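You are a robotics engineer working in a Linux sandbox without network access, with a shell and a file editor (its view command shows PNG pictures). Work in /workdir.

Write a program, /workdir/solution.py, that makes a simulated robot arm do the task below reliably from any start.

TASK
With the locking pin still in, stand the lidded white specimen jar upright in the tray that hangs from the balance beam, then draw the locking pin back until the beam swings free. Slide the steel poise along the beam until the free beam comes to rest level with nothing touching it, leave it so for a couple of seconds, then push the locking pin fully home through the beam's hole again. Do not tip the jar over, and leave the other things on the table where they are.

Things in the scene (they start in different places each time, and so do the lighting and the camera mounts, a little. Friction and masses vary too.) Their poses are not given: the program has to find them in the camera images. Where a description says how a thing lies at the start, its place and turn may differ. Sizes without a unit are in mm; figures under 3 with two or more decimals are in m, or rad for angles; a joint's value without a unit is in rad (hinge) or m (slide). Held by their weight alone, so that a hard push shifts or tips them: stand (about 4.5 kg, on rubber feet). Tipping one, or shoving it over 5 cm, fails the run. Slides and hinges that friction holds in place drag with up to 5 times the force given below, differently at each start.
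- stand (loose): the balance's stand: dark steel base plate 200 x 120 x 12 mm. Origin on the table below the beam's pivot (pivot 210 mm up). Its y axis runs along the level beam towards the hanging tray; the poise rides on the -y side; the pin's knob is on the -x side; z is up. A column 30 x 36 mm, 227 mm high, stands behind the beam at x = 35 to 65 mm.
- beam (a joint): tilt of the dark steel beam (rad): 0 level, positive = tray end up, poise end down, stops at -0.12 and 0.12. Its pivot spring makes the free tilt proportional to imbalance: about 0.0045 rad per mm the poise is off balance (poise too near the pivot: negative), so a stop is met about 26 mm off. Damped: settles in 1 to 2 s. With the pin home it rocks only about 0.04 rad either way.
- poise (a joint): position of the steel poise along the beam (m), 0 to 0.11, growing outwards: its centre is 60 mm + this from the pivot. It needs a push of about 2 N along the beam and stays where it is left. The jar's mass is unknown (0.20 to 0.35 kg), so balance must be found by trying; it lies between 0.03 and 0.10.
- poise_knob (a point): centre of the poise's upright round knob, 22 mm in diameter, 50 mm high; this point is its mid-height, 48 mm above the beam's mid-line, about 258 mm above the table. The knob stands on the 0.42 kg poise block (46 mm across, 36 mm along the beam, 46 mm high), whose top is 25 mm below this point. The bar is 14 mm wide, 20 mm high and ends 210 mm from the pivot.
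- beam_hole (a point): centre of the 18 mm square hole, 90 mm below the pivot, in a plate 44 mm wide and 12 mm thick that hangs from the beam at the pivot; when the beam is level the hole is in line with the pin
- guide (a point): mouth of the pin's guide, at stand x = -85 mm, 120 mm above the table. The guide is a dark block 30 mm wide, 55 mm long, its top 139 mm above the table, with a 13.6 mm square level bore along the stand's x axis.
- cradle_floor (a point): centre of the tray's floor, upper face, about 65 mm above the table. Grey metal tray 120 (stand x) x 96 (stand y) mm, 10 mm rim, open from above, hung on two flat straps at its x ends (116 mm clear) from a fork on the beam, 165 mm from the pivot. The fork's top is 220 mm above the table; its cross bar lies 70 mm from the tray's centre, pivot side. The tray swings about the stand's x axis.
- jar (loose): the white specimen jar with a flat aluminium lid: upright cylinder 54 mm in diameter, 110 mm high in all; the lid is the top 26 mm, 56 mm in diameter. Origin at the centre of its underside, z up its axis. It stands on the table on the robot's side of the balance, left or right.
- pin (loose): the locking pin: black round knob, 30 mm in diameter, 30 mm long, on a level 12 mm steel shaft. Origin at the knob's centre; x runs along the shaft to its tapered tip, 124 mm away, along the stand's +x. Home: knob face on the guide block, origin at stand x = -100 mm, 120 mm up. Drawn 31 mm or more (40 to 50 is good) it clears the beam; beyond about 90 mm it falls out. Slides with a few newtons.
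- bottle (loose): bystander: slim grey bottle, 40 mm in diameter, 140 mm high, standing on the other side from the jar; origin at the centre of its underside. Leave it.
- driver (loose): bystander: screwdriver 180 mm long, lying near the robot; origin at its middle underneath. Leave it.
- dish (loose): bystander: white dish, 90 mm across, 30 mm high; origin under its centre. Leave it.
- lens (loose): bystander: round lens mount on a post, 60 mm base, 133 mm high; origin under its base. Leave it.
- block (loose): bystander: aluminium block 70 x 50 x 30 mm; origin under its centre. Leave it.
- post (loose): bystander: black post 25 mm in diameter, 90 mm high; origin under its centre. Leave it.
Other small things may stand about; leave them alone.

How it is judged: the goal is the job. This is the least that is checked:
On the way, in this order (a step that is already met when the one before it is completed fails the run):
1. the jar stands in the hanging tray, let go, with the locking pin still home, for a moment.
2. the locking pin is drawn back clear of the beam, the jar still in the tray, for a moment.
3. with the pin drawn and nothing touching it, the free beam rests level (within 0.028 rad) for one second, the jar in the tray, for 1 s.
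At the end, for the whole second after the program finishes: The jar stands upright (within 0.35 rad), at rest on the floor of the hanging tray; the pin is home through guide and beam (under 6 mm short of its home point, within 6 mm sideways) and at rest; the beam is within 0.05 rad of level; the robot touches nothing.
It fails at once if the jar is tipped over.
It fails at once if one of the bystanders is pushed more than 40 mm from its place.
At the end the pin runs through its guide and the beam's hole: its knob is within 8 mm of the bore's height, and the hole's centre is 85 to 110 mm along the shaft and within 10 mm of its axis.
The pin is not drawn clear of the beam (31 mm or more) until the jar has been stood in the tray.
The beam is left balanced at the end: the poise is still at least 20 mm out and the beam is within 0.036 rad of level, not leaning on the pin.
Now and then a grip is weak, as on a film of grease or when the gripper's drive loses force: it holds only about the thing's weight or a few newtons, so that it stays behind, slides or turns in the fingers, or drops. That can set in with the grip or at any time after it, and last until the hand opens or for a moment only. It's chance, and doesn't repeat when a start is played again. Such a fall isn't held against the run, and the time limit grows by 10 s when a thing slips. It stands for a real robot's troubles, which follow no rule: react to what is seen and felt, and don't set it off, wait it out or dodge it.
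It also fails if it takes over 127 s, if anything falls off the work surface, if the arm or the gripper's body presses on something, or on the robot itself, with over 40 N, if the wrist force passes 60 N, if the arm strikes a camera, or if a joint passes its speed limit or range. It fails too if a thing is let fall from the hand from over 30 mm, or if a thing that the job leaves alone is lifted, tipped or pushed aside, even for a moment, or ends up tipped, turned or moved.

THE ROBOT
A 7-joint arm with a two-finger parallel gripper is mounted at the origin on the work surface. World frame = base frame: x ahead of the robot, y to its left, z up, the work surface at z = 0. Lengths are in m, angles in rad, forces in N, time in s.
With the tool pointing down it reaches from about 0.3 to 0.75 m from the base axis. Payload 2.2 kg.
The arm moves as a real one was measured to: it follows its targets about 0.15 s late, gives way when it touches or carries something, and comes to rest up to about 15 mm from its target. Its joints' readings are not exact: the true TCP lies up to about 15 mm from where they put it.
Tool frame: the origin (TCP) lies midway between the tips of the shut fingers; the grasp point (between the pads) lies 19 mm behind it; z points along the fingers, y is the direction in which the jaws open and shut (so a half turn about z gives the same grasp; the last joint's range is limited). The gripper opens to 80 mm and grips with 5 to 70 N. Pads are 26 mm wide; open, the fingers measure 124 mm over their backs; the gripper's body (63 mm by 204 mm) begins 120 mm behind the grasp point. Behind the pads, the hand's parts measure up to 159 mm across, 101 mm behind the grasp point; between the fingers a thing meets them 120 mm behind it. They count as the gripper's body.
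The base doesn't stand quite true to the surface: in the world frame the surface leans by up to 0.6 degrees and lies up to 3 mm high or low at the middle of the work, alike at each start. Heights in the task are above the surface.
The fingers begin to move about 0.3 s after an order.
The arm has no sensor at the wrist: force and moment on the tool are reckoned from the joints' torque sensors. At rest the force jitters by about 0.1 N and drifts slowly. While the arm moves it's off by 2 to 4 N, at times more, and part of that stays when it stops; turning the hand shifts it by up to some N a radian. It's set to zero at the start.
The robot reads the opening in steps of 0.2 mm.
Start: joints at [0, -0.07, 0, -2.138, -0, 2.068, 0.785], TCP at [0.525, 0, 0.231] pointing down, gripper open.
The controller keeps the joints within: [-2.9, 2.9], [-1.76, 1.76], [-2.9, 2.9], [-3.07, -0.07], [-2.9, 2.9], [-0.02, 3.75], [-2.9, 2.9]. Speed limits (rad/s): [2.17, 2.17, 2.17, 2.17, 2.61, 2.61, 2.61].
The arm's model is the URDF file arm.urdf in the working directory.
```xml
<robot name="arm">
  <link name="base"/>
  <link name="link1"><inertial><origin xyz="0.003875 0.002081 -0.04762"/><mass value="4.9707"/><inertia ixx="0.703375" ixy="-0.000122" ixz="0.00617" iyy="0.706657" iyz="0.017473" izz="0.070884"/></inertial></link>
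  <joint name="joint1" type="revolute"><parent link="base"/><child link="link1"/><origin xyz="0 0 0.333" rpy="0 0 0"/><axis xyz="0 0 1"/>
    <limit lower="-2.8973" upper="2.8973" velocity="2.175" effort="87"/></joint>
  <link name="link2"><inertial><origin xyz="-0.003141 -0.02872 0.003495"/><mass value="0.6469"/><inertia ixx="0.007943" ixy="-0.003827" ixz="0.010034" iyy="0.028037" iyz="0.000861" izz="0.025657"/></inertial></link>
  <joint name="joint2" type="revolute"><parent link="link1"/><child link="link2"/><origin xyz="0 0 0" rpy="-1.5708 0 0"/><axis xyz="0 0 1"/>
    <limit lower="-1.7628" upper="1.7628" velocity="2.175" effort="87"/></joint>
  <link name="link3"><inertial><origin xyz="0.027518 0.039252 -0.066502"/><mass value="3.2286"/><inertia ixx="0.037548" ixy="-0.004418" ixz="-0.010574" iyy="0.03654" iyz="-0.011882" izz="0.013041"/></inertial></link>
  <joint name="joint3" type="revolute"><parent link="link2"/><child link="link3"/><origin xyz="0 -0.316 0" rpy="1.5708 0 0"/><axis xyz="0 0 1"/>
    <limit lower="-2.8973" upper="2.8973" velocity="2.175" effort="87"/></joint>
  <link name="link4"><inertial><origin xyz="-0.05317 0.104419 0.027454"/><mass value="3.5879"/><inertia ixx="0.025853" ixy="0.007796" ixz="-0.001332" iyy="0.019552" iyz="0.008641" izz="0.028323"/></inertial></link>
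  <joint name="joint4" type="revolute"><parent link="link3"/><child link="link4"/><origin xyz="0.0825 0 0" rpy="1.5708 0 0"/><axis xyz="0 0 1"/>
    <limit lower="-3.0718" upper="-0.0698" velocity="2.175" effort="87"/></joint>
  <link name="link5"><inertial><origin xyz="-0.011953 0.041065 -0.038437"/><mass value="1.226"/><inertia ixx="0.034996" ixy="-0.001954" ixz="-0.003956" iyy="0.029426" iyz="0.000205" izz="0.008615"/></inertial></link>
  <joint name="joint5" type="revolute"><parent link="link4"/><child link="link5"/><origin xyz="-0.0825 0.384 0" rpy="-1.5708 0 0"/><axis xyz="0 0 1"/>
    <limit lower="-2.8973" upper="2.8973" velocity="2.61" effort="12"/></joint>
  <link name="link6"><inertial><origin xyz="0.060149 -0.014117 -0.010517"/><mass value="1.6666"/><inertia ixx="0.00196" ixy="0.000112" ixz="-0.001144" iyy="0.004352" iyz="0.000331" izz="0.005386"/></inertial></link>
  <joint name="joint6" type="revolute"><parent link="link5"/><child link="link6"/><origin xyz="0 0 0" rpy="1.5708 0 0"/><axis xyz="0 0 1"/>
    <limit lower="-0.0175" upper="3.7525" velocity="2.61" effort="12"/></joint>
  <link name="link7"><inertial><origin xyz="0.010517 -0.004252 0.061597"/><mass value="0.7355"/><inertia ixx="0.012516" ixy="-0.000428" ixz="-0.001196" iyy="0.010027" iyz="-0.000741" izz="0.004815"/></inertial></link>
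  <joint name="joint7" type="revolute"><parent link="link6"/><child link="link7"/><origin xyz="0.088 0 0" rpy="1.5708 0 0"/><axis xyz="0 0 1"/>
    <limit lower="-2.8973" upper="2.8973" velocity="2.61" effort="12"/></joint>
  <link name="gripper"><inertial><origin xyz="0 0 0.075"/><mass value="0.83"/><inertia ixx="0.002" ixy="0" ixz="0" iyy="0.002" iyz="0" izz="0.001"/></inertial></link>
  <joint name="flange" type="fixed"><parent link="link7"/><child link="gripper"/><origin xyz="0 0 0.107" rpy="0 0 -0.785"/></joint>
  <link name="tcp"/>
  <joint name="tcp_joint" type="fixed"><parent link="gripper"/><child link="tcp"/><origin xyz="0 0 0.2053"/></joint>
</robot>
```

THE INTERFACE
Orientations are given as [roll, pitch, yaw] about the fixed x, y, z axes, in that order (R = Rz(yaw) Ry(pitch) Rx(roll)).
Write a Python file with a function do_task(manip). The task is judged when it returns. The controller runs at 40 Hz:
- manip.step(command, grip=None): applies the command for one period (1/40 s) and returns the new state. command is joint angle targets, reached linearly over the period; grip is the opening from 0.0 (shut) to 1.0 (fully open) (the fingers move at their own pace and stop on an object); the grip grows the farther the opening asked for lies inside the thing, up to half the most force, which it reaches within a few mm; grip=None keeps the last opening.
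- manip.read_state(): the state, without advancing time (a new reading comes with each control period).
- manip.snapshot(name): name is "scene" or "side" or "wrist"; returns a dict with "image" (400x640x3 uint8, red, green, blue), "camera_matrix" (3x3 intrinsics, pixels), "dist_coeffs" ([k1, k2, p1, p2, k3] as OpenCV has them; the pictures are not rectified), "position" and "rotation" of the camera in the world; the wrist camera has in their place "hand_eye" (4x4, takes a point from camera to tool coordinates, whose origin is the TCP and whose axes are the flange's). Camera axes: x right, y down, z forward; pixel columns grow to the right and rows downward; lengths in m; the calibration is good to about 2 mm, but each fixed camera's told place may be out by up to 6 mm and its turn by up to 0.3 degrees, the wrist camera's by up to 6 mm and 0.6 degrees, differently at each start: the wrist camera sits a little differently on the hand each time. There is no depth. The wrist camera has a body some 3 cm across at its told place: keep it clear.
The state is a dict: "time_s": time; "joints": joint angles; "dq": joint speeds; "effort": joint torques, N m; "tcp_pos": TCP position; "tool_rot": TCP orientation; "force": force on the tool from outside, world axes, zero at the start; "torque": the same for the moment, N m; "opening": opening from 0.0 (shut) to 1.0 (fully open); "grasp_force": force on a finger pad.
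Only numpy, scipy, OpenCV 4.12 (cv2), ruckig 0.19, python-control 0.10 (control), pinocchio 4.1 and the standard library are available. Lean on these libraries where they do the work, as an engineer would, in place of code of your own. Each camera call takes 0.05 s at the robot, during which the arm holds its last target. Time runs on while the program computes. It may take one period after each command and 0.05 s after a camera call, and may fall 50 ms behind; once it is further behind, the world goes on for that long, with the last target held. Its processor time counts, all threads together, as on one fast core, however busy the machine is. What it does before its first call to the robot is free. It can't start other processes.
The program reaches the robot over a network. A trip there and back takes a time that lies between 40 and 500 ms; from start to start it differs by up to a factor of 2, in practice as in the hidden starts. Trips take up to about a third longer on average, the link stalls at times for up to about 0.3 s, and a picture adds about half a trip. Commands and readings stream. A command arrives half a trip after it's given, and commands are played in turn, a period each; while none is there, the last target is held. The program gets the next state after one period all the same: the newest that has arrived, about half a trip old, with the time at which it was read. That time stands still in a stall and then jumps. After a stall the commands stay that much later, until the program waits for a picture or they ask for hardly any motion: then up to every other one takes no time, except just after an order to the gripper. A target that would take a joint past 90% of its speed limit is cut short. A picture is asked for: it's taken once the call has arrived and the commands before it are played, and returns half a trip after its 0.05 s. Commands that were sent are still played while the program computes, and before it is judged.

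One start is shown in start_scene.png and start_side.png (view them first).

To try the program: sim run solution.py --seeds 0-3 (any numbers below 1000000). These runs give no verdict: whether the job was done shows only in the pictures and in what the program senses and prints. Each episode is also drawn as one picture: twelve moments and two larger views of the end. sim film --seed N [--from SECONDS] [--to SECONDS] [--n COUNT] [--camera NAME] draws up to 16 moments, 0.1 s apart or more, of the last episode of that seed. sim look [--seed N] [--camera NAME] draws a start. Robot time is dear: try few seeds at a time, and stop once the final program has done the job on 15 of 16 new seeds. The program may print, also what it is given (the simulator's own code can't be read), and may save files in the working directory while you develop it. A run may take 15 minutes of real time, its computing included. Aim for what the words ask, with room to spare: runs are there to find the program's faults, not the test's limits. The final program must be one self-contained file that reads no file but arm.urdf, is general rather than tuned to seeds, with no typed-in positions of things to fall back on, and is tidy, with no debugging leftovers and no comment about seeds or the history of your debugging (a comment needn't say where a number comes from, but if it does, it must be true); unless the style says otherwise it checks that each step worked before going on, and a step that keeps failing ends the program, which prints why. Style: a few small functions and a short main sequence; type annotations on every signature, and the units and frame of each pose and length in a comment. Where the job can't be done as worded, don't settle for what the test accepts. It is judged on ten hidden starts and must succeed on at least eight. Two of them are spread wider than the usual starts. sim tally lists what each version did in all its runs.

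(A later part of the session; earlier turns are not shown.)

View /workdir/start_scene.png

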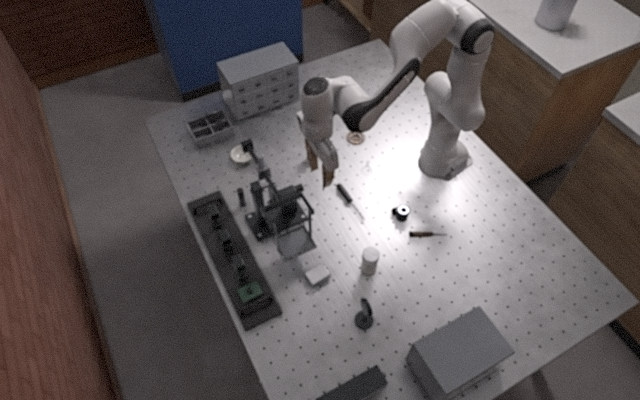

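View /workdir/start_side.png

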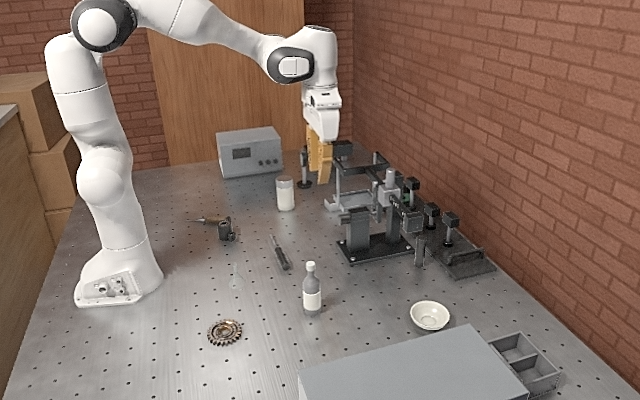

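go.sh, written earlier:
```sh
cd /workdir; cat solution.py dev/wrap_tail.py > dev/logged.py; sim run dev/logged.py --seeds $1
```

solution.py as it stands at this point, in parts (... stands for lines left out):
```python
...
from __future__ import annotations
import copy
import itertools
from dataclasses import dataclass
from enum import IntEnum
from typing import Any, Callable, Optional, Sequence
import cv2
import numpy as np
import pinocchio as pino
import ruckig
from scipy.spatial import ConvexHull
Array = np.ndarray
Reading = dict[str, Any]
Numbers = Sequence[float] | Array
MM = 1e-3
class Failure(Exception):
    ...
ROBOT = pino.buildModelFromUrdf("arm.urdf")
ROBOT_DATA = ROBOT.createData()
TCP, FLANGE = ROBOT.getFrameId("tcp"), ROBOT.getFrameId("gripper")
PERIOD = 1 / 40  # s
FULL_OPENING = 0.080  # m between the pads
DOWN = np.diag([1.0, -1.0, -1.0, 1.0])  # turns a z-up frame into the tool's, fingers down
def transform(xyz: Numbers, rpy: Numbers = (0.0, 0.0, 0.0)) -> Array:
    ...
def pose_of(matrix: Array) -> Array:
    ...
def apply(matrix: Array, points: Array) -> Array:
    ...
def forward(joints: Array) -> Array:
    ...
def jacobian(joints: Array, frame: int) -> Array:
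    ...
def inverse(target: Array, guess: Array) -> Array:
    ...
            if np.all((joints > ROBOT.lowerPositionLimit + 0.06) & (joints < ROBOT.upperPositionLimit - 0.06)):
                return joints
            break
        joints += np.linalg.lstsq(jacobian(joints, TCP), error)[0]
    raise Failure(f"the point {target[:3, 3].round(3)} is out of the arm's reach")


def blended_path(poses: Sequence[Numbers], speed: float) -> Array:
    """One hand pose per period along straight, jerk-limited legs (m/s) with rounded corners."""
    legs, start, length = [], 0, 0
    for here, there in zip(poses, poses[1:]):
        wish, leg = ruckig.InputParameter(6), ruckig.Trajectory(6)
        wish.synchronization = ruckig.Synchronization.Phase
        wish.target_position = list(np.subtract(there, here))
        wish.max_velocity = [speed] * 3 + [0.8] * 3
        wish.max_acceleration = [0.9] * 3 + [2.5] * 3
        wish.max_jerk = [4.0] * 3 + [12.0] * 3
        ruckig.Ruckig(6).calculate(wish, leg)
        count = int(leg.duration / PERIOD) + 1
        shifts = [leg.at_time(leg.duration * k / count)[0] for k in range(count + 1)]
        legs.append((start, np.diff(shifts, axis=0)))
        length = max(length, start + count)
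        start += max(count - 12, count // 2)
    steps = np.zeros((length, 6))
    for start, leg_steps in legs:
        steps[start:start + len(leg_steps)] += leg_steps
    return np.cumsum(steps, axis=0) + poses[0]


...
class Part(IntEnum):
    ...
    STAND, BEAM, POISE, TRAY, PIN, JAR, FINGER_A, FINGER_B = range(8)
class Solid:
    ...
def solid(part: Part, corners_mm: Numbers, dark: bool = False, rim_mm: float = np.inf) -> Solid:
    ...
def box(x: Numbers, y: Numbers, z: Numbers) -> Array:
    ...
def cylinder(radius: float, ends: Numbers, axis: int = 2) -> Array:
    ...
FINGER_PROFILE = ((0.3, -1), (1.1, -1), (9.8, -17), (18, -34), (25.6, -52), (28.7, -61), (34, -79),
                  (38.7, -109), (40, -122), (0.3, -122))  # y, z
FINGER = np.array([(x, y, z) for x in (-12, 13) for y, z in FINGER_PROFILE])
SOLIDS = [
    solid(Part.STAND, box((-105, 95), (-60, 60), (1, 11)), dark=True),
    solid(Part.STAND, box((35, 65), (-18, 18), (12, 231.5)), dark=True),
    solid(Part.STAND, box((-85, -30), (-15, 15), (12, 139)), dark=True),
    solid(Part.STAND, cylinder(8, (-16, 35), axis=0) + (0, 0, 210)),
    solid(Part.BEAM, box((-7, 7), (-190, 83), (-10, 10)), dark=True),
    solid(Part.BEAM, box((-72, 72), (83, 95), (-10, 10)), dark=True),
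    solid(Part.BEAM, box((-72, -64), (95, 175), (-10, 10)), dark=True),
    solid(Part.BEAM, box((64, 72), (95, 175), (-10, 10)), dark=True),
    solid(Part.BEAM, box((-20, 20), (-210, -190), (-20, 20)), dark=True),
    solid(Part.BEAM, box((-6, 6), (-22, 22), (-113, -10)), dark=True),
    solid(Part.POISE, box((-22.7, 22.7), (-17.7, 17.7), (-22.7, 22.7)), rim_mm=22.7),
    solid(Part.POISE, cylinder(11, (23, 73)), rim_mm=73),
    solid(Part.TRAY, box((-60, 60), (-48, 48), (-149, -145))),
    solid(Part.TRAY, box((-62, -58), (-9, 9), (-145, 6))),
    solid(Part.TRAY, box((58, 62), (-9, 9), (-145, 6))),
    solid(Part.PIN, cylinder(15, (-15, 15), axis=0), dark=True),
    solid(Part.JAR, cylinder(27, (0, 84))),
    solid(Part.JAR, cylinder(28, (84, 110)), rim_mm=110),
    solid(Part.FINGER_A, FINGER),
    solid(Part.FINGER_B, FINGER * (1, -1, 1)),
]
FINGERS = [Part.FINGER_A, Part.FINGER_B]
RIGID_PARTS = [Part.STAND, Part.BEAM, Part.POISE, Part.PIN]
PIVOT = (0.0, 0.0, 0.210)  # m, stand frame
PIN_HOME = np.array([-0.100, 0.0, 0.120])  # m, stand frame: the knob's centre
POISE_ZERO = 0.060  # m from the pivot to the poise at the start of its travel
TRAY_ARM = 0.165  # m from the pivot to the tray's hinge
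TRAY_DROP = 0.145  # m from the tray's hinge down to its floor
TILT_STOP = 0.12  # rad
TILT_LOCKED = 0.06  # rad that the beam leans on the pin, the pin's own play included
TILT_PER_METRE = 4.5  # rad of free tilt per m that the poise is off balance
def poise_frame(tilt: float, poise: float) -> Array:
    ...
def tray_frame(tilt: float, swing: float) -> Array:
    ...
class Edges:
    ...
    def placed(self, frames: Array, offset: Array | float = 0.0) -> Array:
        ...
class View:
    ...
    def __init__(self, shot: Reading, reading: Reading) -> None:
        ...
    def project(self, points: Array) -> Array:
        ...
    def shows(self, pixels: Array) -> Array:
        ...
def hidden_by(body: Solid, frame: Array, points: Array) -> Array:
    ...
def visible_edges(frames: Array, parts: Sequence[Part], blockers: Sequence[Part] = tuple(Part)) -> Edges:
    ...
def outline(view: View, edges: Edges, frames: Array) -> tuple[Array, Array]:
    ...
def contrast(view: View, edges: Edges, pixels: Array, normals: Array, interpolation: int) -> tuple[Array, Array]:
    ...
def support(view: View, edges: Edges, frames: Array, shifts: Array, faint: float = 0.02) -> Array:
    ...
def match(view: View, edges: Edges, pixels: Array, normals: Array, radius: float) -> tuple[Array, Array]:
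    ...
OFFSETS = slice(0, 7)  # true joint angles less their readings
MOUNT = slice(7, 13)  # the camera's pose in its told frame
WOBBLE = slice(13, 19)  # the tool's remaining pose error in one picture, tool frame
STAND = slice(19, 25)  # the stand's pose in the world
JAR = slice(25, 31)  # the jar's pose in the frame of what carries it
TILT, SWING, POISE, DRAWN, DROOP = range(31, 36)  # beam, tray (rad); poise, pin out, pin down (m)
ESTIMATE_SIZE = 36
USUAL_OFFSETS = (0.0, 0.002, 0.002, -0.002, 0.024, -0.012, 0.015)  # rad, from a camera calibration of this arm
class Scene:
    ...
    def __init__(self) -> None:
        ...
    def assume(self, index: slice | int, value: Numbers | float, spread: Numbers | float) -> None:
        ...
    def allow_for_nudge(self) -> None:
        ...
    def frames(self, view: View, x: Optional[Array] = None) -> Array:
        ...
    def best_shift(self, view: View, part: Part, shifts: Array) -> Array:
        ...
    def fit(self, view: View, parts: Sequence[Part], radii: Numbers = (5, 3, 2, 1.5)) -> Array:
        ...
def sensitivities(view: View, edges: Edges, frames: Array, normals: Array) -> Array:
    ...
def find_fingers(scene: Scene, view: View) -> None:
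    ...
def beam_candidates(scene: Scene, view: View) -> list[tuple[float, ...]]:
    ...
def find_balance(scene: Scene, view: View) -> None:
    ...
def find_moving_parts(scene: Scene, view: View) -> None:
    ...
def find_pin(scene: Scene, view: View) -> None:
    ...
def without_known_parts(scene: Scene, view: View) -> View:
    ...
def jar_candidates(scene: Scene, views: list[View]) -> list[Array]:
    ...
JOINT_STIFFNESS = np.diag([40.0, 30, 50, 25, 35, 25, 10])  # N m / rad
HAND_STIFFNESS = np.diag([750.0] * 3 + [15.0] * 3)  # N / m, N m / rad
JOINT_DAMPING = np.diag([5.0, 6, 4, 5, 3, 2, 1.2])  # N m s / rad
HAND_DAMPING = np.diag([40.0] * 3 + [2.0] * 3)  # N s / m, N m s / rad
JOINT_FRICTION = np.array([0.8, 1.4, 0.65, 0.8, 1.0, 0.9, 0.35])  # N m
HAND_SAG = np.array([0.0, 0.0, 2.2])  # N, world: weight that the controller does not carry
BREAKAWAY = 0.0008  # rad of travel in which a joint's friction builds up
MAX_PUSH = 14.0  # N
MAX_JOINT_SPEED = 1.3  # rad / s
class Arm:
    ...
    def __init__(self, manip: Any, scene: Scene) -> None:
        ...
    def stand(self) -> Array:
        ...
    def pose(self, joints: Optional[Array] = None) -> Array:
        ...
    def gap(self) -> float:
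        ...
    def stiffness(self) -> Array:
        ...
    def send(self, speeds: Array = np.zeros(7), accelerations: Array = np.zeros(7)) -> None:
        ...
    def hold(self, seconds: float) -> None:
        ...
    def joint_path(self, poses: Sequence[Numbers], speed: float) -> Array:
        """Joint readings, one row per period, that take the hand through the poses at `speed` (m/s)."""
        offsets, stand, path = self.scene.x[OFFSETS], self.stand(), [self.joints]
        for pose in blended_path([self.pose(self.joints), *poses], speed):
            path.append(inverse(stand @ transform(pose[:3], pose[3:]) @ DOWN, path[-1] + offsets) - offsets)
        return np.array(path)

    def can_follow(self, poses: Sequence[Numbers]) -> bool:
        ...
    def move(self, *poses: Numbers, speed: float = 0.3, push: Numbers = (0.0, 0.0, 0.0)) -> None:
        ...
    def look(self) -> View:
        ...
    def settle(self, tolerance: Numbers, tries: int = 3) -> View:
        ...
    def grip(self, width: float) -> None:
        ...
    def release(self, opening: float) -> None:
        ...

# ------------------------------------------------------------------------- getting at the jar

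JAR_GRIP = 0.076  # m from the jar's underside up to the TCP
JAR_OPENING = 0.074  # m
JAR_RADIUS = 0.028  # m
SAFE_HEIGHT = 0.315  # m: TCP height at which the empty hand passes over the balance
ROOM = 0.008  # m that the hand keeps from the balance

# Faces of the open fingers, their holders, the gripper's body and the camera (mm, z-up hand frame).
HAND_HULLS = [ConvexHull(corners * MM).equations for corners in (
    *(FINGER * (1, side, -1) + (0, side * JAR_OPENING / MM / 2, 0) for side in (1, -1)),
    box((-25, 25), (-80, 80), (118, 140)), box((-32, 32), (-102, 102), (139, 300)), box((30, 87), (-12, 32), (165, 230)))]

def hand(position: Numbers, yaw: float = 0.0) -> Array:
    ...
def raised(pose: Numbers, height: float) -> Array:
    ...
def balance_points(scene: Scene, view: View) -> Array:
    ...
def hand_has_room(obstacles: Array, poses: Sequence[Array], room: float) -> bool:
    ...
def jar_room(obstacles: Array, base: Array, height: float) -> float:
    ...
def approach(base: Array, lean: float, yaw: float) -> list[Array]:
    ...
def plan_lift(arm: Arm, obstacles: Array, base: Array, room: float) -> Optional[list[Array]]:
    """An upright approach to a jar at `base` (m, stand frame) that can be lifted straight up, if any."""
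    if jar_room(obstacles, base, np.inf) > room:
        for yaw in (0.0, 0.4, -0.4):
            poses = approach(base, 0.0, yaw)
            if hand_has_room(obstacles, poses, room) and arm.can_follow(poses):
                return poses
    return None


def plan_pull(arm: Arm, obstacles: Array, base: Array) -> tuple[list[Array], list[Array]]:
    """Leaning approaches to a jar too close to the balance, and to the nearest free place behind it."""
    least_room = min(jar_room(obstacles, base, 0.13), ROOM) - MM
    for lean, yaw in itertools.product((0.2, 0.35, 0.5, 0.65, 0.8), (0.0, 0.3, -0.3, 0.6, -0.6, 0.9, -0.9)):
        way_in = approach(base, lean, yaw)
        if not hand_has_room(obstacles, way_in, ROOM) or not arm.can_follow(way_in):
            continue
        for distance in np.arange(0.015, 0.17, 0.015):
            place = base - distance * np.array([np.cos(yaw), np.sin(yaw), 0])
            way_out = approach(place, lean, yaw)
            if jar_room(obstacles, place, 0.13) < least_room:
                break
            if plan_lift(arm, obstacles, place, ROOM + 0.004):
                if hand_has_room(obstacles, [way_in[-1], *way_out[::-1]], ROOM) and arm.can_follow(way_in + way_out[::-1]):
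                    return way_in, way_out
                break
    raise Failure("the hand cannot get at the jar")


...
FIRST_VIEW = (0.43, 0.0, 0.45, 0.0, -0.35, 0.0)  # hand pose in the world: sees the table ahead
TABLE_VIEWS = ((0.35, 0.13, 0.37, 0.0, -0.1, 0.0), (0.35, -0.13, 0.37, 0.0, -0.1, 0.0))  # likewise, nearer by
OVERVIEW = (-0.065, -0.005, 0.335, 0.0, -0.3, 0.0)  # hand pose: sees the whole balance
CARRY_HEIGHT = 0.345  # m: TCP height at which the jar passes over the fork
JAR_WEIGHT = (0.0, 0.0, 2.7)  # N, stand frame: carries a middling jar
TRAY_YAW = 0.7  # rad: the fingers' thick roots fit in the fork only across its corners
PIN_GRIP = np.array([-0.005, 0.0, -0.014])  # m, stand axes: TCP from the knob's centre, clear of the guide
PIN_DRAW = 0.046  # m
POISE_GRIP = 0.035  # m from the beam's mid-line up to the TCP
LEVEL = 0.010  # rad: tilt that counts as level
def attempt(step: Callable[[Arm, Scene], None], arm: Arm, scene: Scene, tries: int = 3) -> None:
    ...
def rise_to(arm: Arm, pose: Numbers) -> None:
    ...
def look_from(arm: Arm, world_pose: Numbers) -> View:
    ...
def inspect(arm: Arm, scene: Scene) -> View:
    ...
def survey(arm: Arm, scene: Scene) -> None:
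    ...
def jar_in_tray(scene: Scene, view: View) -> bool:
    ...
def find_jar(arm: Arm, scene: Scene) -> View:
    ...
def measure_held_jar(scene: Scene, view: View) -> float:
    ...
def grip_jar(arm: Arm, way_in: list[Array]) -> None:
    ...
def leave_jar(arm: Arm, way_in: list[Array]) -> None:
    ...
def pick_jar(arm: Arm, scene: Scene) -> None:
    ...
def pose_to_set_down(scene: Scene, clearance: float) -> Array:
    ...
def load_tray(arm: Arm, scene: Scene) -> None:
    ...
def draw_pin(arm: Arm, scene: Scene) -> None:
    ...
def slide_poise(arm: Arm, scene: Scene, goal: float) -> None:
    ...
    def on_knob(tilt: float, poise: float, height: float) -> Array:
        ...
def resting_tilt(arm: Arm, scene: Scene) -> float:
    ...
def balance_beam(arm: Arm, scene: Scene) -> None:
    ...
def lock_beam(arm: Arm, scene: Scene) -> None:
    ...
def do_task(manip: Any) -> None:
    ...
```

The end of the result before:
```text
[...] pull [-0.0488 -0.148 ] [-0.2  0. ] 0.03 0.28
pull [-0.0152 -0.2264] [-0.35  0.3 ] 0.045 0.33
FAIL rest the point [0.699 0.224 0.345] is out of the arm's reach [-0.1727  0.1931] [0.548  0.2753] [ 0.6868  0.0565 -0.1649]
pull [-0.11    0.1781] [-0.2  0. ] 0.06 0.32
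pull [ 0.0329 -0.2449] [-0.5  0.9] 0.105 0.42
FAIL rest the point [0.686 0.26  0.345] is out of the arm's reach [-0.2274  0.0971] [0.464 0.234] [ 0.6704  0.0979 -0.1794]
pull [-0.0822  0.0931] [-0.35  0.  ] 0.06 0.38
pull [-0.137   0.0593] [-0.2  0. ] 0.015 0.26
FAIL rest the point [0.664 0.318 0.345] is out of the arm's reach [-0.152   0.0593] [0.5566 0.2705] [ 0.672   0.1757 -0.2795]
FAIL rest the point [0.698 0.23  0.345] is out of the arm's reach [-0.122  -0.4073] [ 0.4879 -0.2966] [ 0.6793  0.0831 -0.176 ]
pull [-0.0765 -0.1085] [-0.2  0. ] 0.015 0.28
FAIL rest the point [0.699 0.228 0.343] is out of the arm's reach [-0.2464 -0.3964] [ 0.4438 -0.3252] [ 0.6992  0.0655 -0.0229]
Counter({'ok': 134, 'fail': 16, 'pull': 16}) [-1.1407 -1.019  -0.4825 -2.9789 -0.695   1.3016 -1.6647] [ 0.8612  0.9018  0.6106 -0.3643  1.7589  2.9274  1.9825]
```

```bash
cd /workdir; python - <<'E'
s=open('solution.py').read()
def sub(a,b):
    global s
    assert s.count(a)==1,(a,s.count(a));s=s.replace(a,b)
sub("def blended_path",'''def within_reach(target: Array) -> Array:
    """A tool pose (4x4, world, m), leaned about its TCP if the elbow would be too straight or too folded."""
    outwards = np.array([*target[:2, 3], 0.0]) / np.linalg.norm(target[:2, 3])
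    sideways = np.cross(outwards, (0, 0, 1))
    wrist = target[:3, 3] - 0.312 * target[:3, 2] - 0.088 * np.cross(sideways, target[:3, 2])  # m, world
    span = np.linalg.norm(wrist - (0, 0, 0.333))  # m from the shoulder
    leaned = target.copy()
    leaned[:3, :3] = pino.exp3(sideways * (span - np.clip(span, 0.24, 0.695)) / 0.3) @ target[:3, :3]
    return leaned


def blended_path''')
sub("path.append(inverse(stand @ transform(pose[:3], pose[3:]) @ DOWN, path[-1] + offsets) - offsets)","target = within_reach(stand @ transform(pose[:3], pose[3:]) @ DOWN)\n            path.append(inverse(target, path[-1] + offsets) - offsets)")
sub("for yaw in (0.0, 0.4, -0.4):","for yaw in (0.0, 0.4, -0.4, 1.5, -1.5):")
open('solution.py','w').write(s)
E
export OMP_NUM_THREADS=1 OPENBLAS_NUM_THREADS=1; for i in 0 1 2; do python dev/plan_t.py $i 250 | grep -v ^pull > /tmp/o$i & done; wait; cat /tmp/o?
```

```text
FAIL plan the hand cannot get at the jar [ 0.0308 -0.0913] [ 0.5262 -0.2129] [ 0.4862 -0.1253  0.1024]
FAIL plan the hand cannot get at the jar [-0.0372  0.248 ] [0.5421 0.3162] [0.6416 0.086  0.2592]
FAIL plan the hand cannot get at the jar [-0.003  -0.1257] [ 0.4575 -0.2109] [ 0.4915 -0.0898 -0.25  ]
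Counter({'ok': 185, 'pull': 18, 'fail': 3}) [-1.1138 -1.019  -0.4825 -2.9516 -0.695   1.4549 -1.6647] [ 0.8612  0.8883  0.613  -0.7957  1.7589  3.13    2.0529]
FAIL plan the hand cannot get at the jar [ 0.0055 -0.0992] [ 0.5493 -0.1713] [ 0.5722 -0.0746 -0.2881]
FAIL plan the hand cannot get at the jar [-0.0049 -0.1071] [ 0.4731 -0.1869] [ 0.5059 -0.0847 -0.2652]
FAIL plan the hand cannot get at the jar [ 0.0226 -0.1551] [ 0.5236 -0.2093] [ 0.4874 -0.0567  0.0882]
Counter({'ok': 187, 'pull': 26, 'fail': 3}) [-1.0244 -0.9972 -0.4155 -2.9466 -0.3627  1.4571 -1.7094] [ 0.8054  0.8877  0.5685 -0.8063  1.7421  3.1291  2.0933]
FAIL plan the hand cannot get at the jar [-0.0034 -0.0928] [ 0.5312 -0.1692] [ 0.5389 -0.0766 -0.0465]
FAIL plan the hand cannot get at the jar [ 0.0301 -0.1485] [ 0.5403 -0.1586] [ 0.5063 -0.0109  0.0262]
FAIL plan the hand cannot get at the jar [ 0.0287 -0.173 ] [ 0.5411 -0.2627] [ 0.5067 -0.0908  0.0329]
Counter({'ok': 181, 'pull': 12, 'fail': 3}) [-0.984  -0.9732 -0.4502 -2.9542 -0.3761  1.4565 -1.4604] [ 0.9054  0.8912  0.6491 -0.8004  1.6382  3.078   2.0434]
```

```bash
cd /workdir; python - <<'E'
s=open('solution.py').read()
def sub(a,b):
    global s
    assert s.count(a)==1,(a,s.count(a));s=s.replace(a,b)
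sub("ROOM = 0.008","ROOM = 0.007")
sub("(0.2, 0.35, 0.5, 0.65, 0.8), (0.0, 0.3, -0.3, 0.6, -0.6, 0.9, -0.9)","(0.2, 0.35, 0.5, 0.65, 0.8, 0.95), (0.0, 0.3, -0.3, 0.6, -0.6, 0.9, -0.9, 1.2, -1.2)")
sub("if jar_room(obstacles, base, np.inf) > room:","if jar_room(obstacles, base, np.inf) > room - 2 * MM:")
open('solution.py','w').write(s)
E
export OMP_NUM_THREADS=1 OPENBLAS_NUM_THREADS=1; for i in 0 1 2; do python dev/plan_t.py $i 250 | grep -v ^pull > /tmp/o$i & done; wait; cat /tmp/o?; time bash dev/go.sh 27,24,8 
```

```text
FAIL plan the hand cannot get at the jar [ 0.0308 -0.0913] [ 0.5262 -0.2129] [ 0.4862 -0.1253  0.1024]
Counter({'ok': 187, 'pull': 17, 'fail': 1}) [-1.2015 -1.019  -0.4825 -2.9516 -0.6606  1.4549 -1.8837] [ 0.8612  0.8883  0.613  -0.7957  1.7589  3.1301  2.0529]
FAIL plan the hand cannot get at the jar [ 0.0055 -0.0992] [ 0.5493 -0.1713] [ 0.5722 -0.0746 -0.2881]
FAIL plan the hand cannot get at the jar [-0.0049 -0.1071] [ 0.4731 -0.1869] [ 0.5059 -0.0847 -0.2652]
FAIL plan the hand cannot get at the jar [ 0.0226 -0.1551] [ 0.5236 -0.2093] [ 0.4874 -0.0567  0.0882]
Counter({'ok': 187, 'pull': 24, 'fail': 3}) [-1.0049 -0.9972 -0.4155 -2.9466 -0.3278  1.4571 -1.6586] [ 0.8054  0.8877  0.5685 -0.8063  1.5771  3.1291  2.0933]
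FAIL plan the hand cannot get at the jar [-0.0034 -0.0928] [ 0.5312 -0.1692] [ 0.5389 -0.0766 -0.0465]
FAIL plan the hand cannot get at the jar [ 0.0301 -0.1485] [ 0.5403 -0.1586] [ 0.5063 -0.0109  0.0262]
Counter({'ok': 182, 'pull': 12, 'fail': 2}) [-1.1167 -0.9732 -0.4502 -2.9542 -0.3761  1.4565 -1.7877] [ 0.9054  0.8912  0.6491 -0.8004  1.6843  3.078   2.0434]
seed 27: stopped at 127.01 s: out of time (127.01 s, 1.43 s of it while the program computed)
  peaks (forces smoothed over 0.04 s; joint_speed as a share of its limit): {'wrist_N': 8.43, 'joint_speed': 0.57}
  printed:
    4.1 inspect [0.84 0.73 0.74 0.   0.7 ] [ 0.0601  0.      0.0178 -0.0001 -0.    ] [ 0.5124 -0.1267 -0.0008 -0.0056 -0.0044 -0.0659]
    4.1 s: survey done
    23.9 [-0.001 -0.14 ] 5.2 [ 0.044 -0.101] 5.1 [-0.016  0.538] 
    11.1 jar [0.81 0.85 0.78 0.6 ] [-0.0015 -0.1395  0.    ] [-0.0003 -0.1404  0.      0.      0.      0.    ]
    pull [ 0.013 -0.136  0.082  0.    -0.8    0.3  ] [-0.059 -0.159  0.082  0.    -0.8    0.3  ]
    16.2 settle 0 [ 0.9 -0.3  0.3] [0. 0. 0.]
    33.4 [-0.07  -0.164] 8.7 [ 0.029 -0.275] 7.7 [-0.28   0.262] 
    30.5 jar [0.62 0.89 0.81 0.55] [-0.0705 -0.1635  0.    ] [-0.0724 -0.1625  0.      0.      0.      0.    ]
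    33.7 settle 0 [ 1.2 -0.6 -0.3] [0. 0. 0.]
    held 0.8 [-0.      0.0003 -0.0786  0.0014 -0.0048  0.    ] 0.0531
    held 0.9 [-0.0002  0.0003 -0.0788  0.0017 -0.0036  0.    ] 0.0531
    42.3 settle 0 [ 1.5 -0.5 -0.3] [0.  0.  2.7]
    held 0.86 [-0.0004  0.0004 -0.0791  0.0015 -0.002   0.    ] 0.0531
    46.6 inspect [0.81 0.79 0.63 0.   0.  ] [-0.0572  0.      0.0181  0.      0.    ] [ 0.5117 -0.1274 -0.0014 -0.0057 -0.0033 -0.0681]
    jar in tray 0.797752808988764 [ 0.001  -0.     -0.145  -0.0013  0.0002  0.    ]
    46.6 s: load_tray done
    49.2 settle 0 [ 1.5 -0.5 -1. ] [0. 0. 0.]
    52.2 settle 0 [-1.2  0.2 -1.1] [-1.  0.  0.]
    55.5 inspect [0.79 0.78 0.54 0.   0.52] [-0.1205  0.      0.0175  0.0476  0.0015] [ 0.5116 -0.1274 -0.0013 -0.0058 -0.0036 -0.0673]
    55.5 s: draw_pin done
    56.1 inspect [0.8  0.78 0.56 0.   0.54] [-0.1206  0.      0.0175  0.0477  0.0016] [ 0.5116 -0.1273 -0.0013 -0.0059 -0.0038 -0.0672]
    56.8 inspect [0.8  0.77 0.56 0.   0.5 ] [-0.1205  0.      0.0174  0.0478  0.0016] [ 0.5116 -0.1274 -0.0012 -0.0059 -0.004  -0.0671]
    59.0 settle 0 [ 1.1 -0.7  0. ] [0. 0. 0.]
    goal 0.07209448016983118
    63.3 settle 1 [ 1.1  0.4 -0.5] [-0.8 -6.3  1.6]
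    66.2 inspect [0.81 0.86 0.67 0.   0.52] [0.035  0.     0.0712 0.048  0.0016] [ 0.512  -0.1273 -0.0012 -0.0059 -0.0041 -0.0667]
    67.0 inspect [0.75 0.78 0.69 0.   0.5 ] [0.035  0.     0.0712 0.048  0.0016] [ 0.512  -0.1273 -0.0011 -0.0059 -0.0042 -0.0668]
    69.2 settle 0 [ 1.  -0.6  0.1] [0. 0. 0.]
    goal 0.06338581589464477
    73.5 settle 2 [ 1.  -0.6  0.7] [-0.4  6.6 -2.3]
    76.4 inspect [0.79 0.83 0.69 0.   0.48] [0.0098 0.     0.0657 0.048  0.0016] [ 0.5121 -0.1272 -0.0012 -0.006  -0.0041 -0.0669]
    77.1 inspect [0.79 0.77 0.7  0.   0.5 ] [0.0106 0.     0.0656 0.048  0.0016] [ 0.512  -0.1273 -0.0012 -0.006  -0.0041 -0.0673]
    79.3 settle 0 [ 0.8 -1.   0.1] [0. 0. 0.]
    goal 0.06327789615596106
    84.3 settle 2 [ 0.8 -1.1  0.7] [-0.8  3.5 -1.1]
    87.2 inspect [0.76 0.81 0.67 0.   0.52] [0.01   0.     0.0657 0.048  0.0016] [ 0.5121 -0.1272 -0.0012 -0.006  -0.0041 -0.0671]
    88.0 inspect [0.76 0.78 0.7  0.   0.52] [0.0104 0.     0.0657 0.0481 0.0016] [ 0.512  -0.1272 -0.0012 -0.006  -0.0041 -0.0671]
    90.1 settle 0 [ 0.8 -1.   0.1] [0. 0. 0.]
    goal 0.06337052828838753
    95.1 settle 2 [ 0.8 -1.1  0.7] [-0.8  3.5 -1.1]
    98.0 inspect [0.78 0.81 0.68 0.   0.54] [0.0102 0.     0.0657 0.048  0.0016] [ 0.5121 -0.1272 -0.0012 -0.006  -0.0041 -0.0671]
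    98.8 inspect [0.75 0.77 0.69 0.   0.52] [0.0106 0.     0.0657 0.0481 0.0016] [ 0.512  -0.1272 -0.0012 -0.006  -0.0041 -0.0672]
    101.0 settle 0 [ 0.8 -1.   0.1] [0. 0. 0.]
    goal 0.06331892786835863
    105.9 settle 2 [ 0.8 -1.1  0.7] [-0.8  3.5 -1.1]
    108.8 inspect [0.79 0.82 0.67 0.   0.56] [0.01   0.     0.0657 0.048  0.0016] [ 0.5121 -0.1272 -0.0012 -0.0061 -0.0041 -0.067 ]
    109.6 inspect [0.77 0.79 0.7  0.   0.5 ] [0.0106 0.     0.0657 0.0481 0.0016] [ 0.512  -0.1273 -0.0012 -0.0061 -0.0041 -0.0671]
    111.8 settle 0 [ 0.8 -1.   0.1] [0. 0. 0.]
    goal 0.06330074663744781
    116.8 settle 2 [ 0.8 -1.1  0.7] [-0.8  3.5 -1.1]
    119.7 inspect [0.79 0.81 0.67 0.   0.54] [0.0101 0.     0.0657 0.048  0.0016] [ 0.5121 -0.1272 -0.0012 -0.0061 -0.0041 -0.0669]
    120.4 inspect [0.73 0.78 0.7  0.   0.52] [0.0104 0.     0.0657 0.0481 0.0016] [ 0.512  -0.1272 -0.0012 -0.0061 -0.0041 -0.0671]
    120.4 s: balance_beam failed: the beam still tilts by 0.010 rad
    121.0 inspect [0.79 0.77 0.69 0.   0.52] [0.0104 0.     0.0656 0.0481 0.0016] [ 0.5119 -0.1273 -0.0012 -0.0061 -0.0041 -0.0672]
    121.8 inspect [0.78 0.77 0.71 0.   0.52] [0.0104 0.     0.0657 0.0481 0.0016] [ 0.5119 -0.1273 -0.0012 -0.0061 -0.0041 -0.0672]
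    123.9 settle 0 [ 0.8 -1.   0.1] [0. 0. 0.]
    goal 0.06336305684582341
seed 24: ran (88.32 s, 1.39 s of it while the program computed)
  peaks (forces smoothed over 0.04 s; joint_speed as a share of its limit): {'wrist_N': 10.58, 'joint_speed': 0.6}
  printed:
    4.2 inspect [0.68 0.61 0.81 0.   0.53] [0.0496 0.     0.0157 0.0003 0.0001] [ 0.5433 -0.1048 -0.0019 -0.0041 -0.0094  0.0001]
    4.2 s: survey done
    49.3 [-0.058 -0.167] 14.7 [0.062 0.511] 11.2 [-0.109  0.469] 
    11.6 jar [0.83 0.87 0.88 0.71] [-0.0585 -0.1665  0.    ] [-0.0583 -0.1679  0.      0.      0.      0.    ]
    pull [-0.055 -0.168  0.076 -0.    -0.2    0.   ] [-0.07  -0.168  0.076 -0.    -0.2    0.   ]
    14.9 settle 0 [ 2.1 -0.8  0.1] [0. 0. 0.]
    39.0 [-0.076 -0.167] 12.0 [-0.121  0.385] 10.6 [-0.064  0.385] 
    28.0 jar [0.76 0.87 0.72 0.6 ] [-0.0765 -0.1665  0.    ] [-0.0767 -0.1658  0.      0.      0.      0.    ]
    31.2 settle 0 [ 1.3 -0.2 -0.1] [0. 0. 0.]
    held 0.77 [-0.0008  0.0005 -0.0792  0.0002 -0.0197  0.    ] 0.0531
    held 0.8 [-0.0012  0.0005 -0.0771  0.0038 -0.0015  0.    ] 0.0531
    40.1 settle 0 [1.4 0.5 0.3] [0.  0.  2.7]
    held 0.84 [-0.0015  0.0005 -0.0774  0.004   0.0004  0.    ] 0.0531
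    44.5 inspect [0.76 0.65 0.73 0.   0.  ] [-0.0529  0.      0.0154  0.      0.    ] [ 0.543  -0.1059 -0.0009 -0.0027 -0.0115 -0.0002]
    jar in tray 0.7802197802197802 [ 0.0012  0.0021 -0.1451 -0.0044 -0.0006  0.    ]
    44.5 s: load_tray done
    47.1 settle 0 [ 1.4 -0.7 -0.8] [0. 0. 0.]
    50.3 settle 0 [-1.2  0.1 -0.7] [-1.  0.  0.]
    53.7 inspect [0.77 0.67 0.76 0.   0.58] [-0.1159  0.      0.0154  0.0476  0.0016] [ 0.5432 -0.1058 -0.0008 -0.0026 -0.0117  0.0003]
    53.7 s: draw_pin done
    54.4 inspect [0.69 0.69 0.72 0.   0.44] [-0.1121  0.      0.0156  0.0477  0.0017] [ 0.5432 -0.1058 -0.0008 -0.0026 -0.0119  0.0007]
    55.2 inspect [0.74 0.69 0.67 0.   0.46] [-0.1121  0.      0.0156  0.0478  0.0017] [ 0.5433 -0.1058 -0.0008 -0.0026 -0.0119  0.0008]
    57.4 settle 0 [ 1.  -0.7  0.1] [0. 0. 0.]
    goal 0.0702437215399795
    61.9 settle 1 [ 0.7  0.8 -0.8] [-0.7 -7.9  2. ]
    65.0 inspect [0.68 0.63 0.83 0.   0.62] [0.0819 0.     0.0673 0.0473 0.0015] [ 0.5432 -0.1058 -0.0007 -0.0026 -0.0121 -0.0012]
    65.8 inspect [0.67 0.61 0.77 0.   0.58] [0.0815 0.     0.0671 0.0475 0.0016] [ 0.5432 -0.1058 -0.0007 -0.0026 -0.0122 -0.0012]
    68.1 settle 0 [ 0.9 -0.4  0.2] [0. 0. 0.]
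    goal 0.049027233464775555
    72.9 settle 2 [ 1.  -0.8  0.8] [-0.3  8.5 -3. ]
    75.8 inspect [0.72 0.63 0.79 0.   0.67] [0.0064 0.     0.0505 0.0477 0.0017] [ 0.5433 -0.1058 -0.0007 -0.0027 -0.0123 -0.0004]
    76.7 inspect [0.68 0.67 0.79 0.   0.58] [0.01   0.     0.0509 0.0477 0.0017] [ 0.5433 -0.1058 -0.0007 -0.0027 -0.0124 -0.0003]
    78.8 inspect [0.74 0.64 0.81 0.   0.54] [0.0055 0.     0.0508 0.0474 0.0015] [ 0.5433 -0.1058 -0.0006 -0.0027 -0.0125 -0.0005]
    78.8 s: balance_beam done
    lock 6.0 [ 0.0007 -0.0002  0.     -0.0018  0.002  -0.    ] [-8.6501  2.6529 -0.6009]
    86.6 inspect [0.69 0.62 0.75 0.   0.67] [ 0.0162  0.      0.0505 -0.0005  0.0001] [ 0.5433 -0.1058 -0.0006 -0.0027 -0.0126  0.0009]
    jar in tray 0.7362637362637363 [ 0.0011  0.0012 -0.1451 -0.0075 -0.0006  0.    ]
    86.6 s: lock_beam done
    Done: poise at 50.5 mm, beam at 0.016 rad.
    data/r_58598.pkl
seed 8: ran (80.29 s, 1.7 s of it while the program computed)
  peaks (forces smoothed over 0.04 s; joint_speed as a share of its limit): {'wrist_N': 6.68, 'joint_speed': 0.6}
  printed:
    4.0 inspect [0.68 0.68 0.77 0.   0.67] [0.0561 0.     0.0099 0.0002 0.0001] [ 0.6562  0.1587 -0.0016 -0.0026 -0.0087  0.0987]
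    4.0 s: survey done
    21.0 [-0.187  0.01 ] 12.6 [-0.292 -0.452] 6.9 [-0.085  0.22 ] 
    11.2 jar [0.69 0.63 0.69 0.6 ] [-0.1875  0.0105  0.    ] [-0.1878  0.0119  0.      0.      0.      0.    ]
    14.3 settle 0 [ 1.2 -0.4 -0.6] [0. 0. 0.]
    held 0.7 [-0.0027 -0.0001 -0.0987  0.0019  0.0073  0.    ] 0.0531
    19.4 s: load_tray failed: the jar slides in the fingers
    26.9 [-0.187  0.007] 15.0 [-0.292 -0.452] 8.0 [-0.158 -0.532] 
    26.2 jar [0.62 0.84 0.63 0.58] [-0.1875  0.0075  0.    ] [-0.1884  0.0093  0.      0.      0.      0.    ]
    29.2 settle 0 [ 1.2 -0.4 -0.7] [0. 0. 0.]
    held 0.67 [-0.001   0.     -0.0786 -0.0001  0.0012  0.    ] 0.0521
    held 0.61 [-0.001  -0.001  -0.0799 -0.0003 -0.0115  0.    ] 0.0521
    37.1 settle 0 [ 0.5 -1.1  0.1] [0.  0.  2.7]
    held 0.31 [ 0.0075  0.0008 -0.1087  0.0009 -0.0088  0.    ] 0.0521
    40.9 inspect [0.74 0.74 0.68 0.   0.45] [-0.0646  0.      0.0094 -0.0003  0.    ] [ 0.6569  0.1583 -0.0025 -0.0041 -0.0093  0.1013]
    jar in tray 0.7386363636363636 [-0.0053 -0.006  -0.1451  0.0029  0.0038  0.    ]
    40.9 s: load_tray done
    43.4 settle 0 [ 0.8 -0.3  0. ] [0. 0. 0.]
    46.2 settle 0 [-0.6 -0.1 -0.3] [-1.  0.  0.]
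    49.4 inspect [0.7  0.74 0.73 0.   0.44] [-0.1264  0.      0.0093  0.0471  0.0015] [ 0.6569  0.1584 -0.0025 -0.0044 -0.0093  0.1017]
    49.4 s: draw_pin done
    49.9 inspect [0.7  0.75 0.72 0.   0.44] [-0.1265  0.      0.0093  0.0471  0.0015] [ 0.6569  0.1584 -0.0025 -0.0045 -0.0093  0.1016]
    50.5 inspect [0.72 0.75 0.7  0.   0.44] [-0.1257  0.      0.0093  0.0471  0.0015] [ 0.6568  0.1584 -0.0025 -0.0047 -0.0093  0.1017]
    52.8 settle 0 [ 1.1 -0.9  0. ] [0. 0. 0.]
    goal 0.06860696413500546
    56.9 settle 1 [ 1.1  0.6 -0.5] [-0.6 -2.8  0.5]
    59.8 inspect [0.7  0.69 0.67 0.   0.42] [-0.0501  0.      0.069   0.0472  0.0015] [ 0.657   0.1585 -0.0025 -0.0047 -0.0093  0.102 ]
    60.4 inspect [0.63 0.7  0.69 0.   0.46] [-0.0505  0.      0.0691  0.0472  0.0015] [ 0.657   0.1584 -0.0025 -0.0048 -0.0093  0.1019]
    62.6 settle 0 [ 0.6 -1.2  0.3] [0. 0. 0.]
    goal 0.08029633293029838
    65.7 settle 1 [ 0.5  0.5 -0.6] [-0.3 -2.7  0.5]
    68.6 inspect [0.68 0.72 0.75 0.   0.56] [0.0038 0.     0.0801 0.0484 0.0015] [ 0.657   0.1586 -0.0025 -0.0048 -0.0093  0.1023]
    69.2 inspect [0.65 0.72 0.71 0.   0.46] [0.0027 0.     0.0802 0.0489 0.0015] [ 0.6571  0.1585 -0.0025 -0.0048 -0.0093  0.1022]
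    71.2 inspect [0.71 0.69 0.73 0.   0.46] [0.0036 0.     0.0801 0.049  0.0015] [ 0.6571  0.1584 -0.0026 -0.0049 -0.0093  0.1023]
    71.2 s: balance_beam done
    lock 6.0 [ 0.0008  0.0002  0.0011 -0.0043 -0.0002  0.0005] [-5.3873  1.3183  0.9012]
    78.7 inspect [0.72 0.67 0.75 0.   0.7 ] [ 0.0039  0.      0.0801 -0.0004  0.0001] [ 0.657   0.1583 -0.0025 -0.0049 -0.0092  0.1022]
    jar in tray 0.7441860465116279 [-0.0053 -0.0066 -0.1451 -0.0001  0.0032  0.    ]
    78.7 s: lock_beam done
    Done: poise at 80.1 mm, beam at 0.004 rad.
    data/r_35959.pkl
seed 8 drawn, picture: /workdir/pics/film_20_8.png
seed 24 drawn, picture: /workdir/pics/film_20_24.png
seed 27 drawn, picture: /workdir/pics/film_20_27.png
3 run

real	6m16.016s
user	0m0.084s
sys	0m0.041s
```

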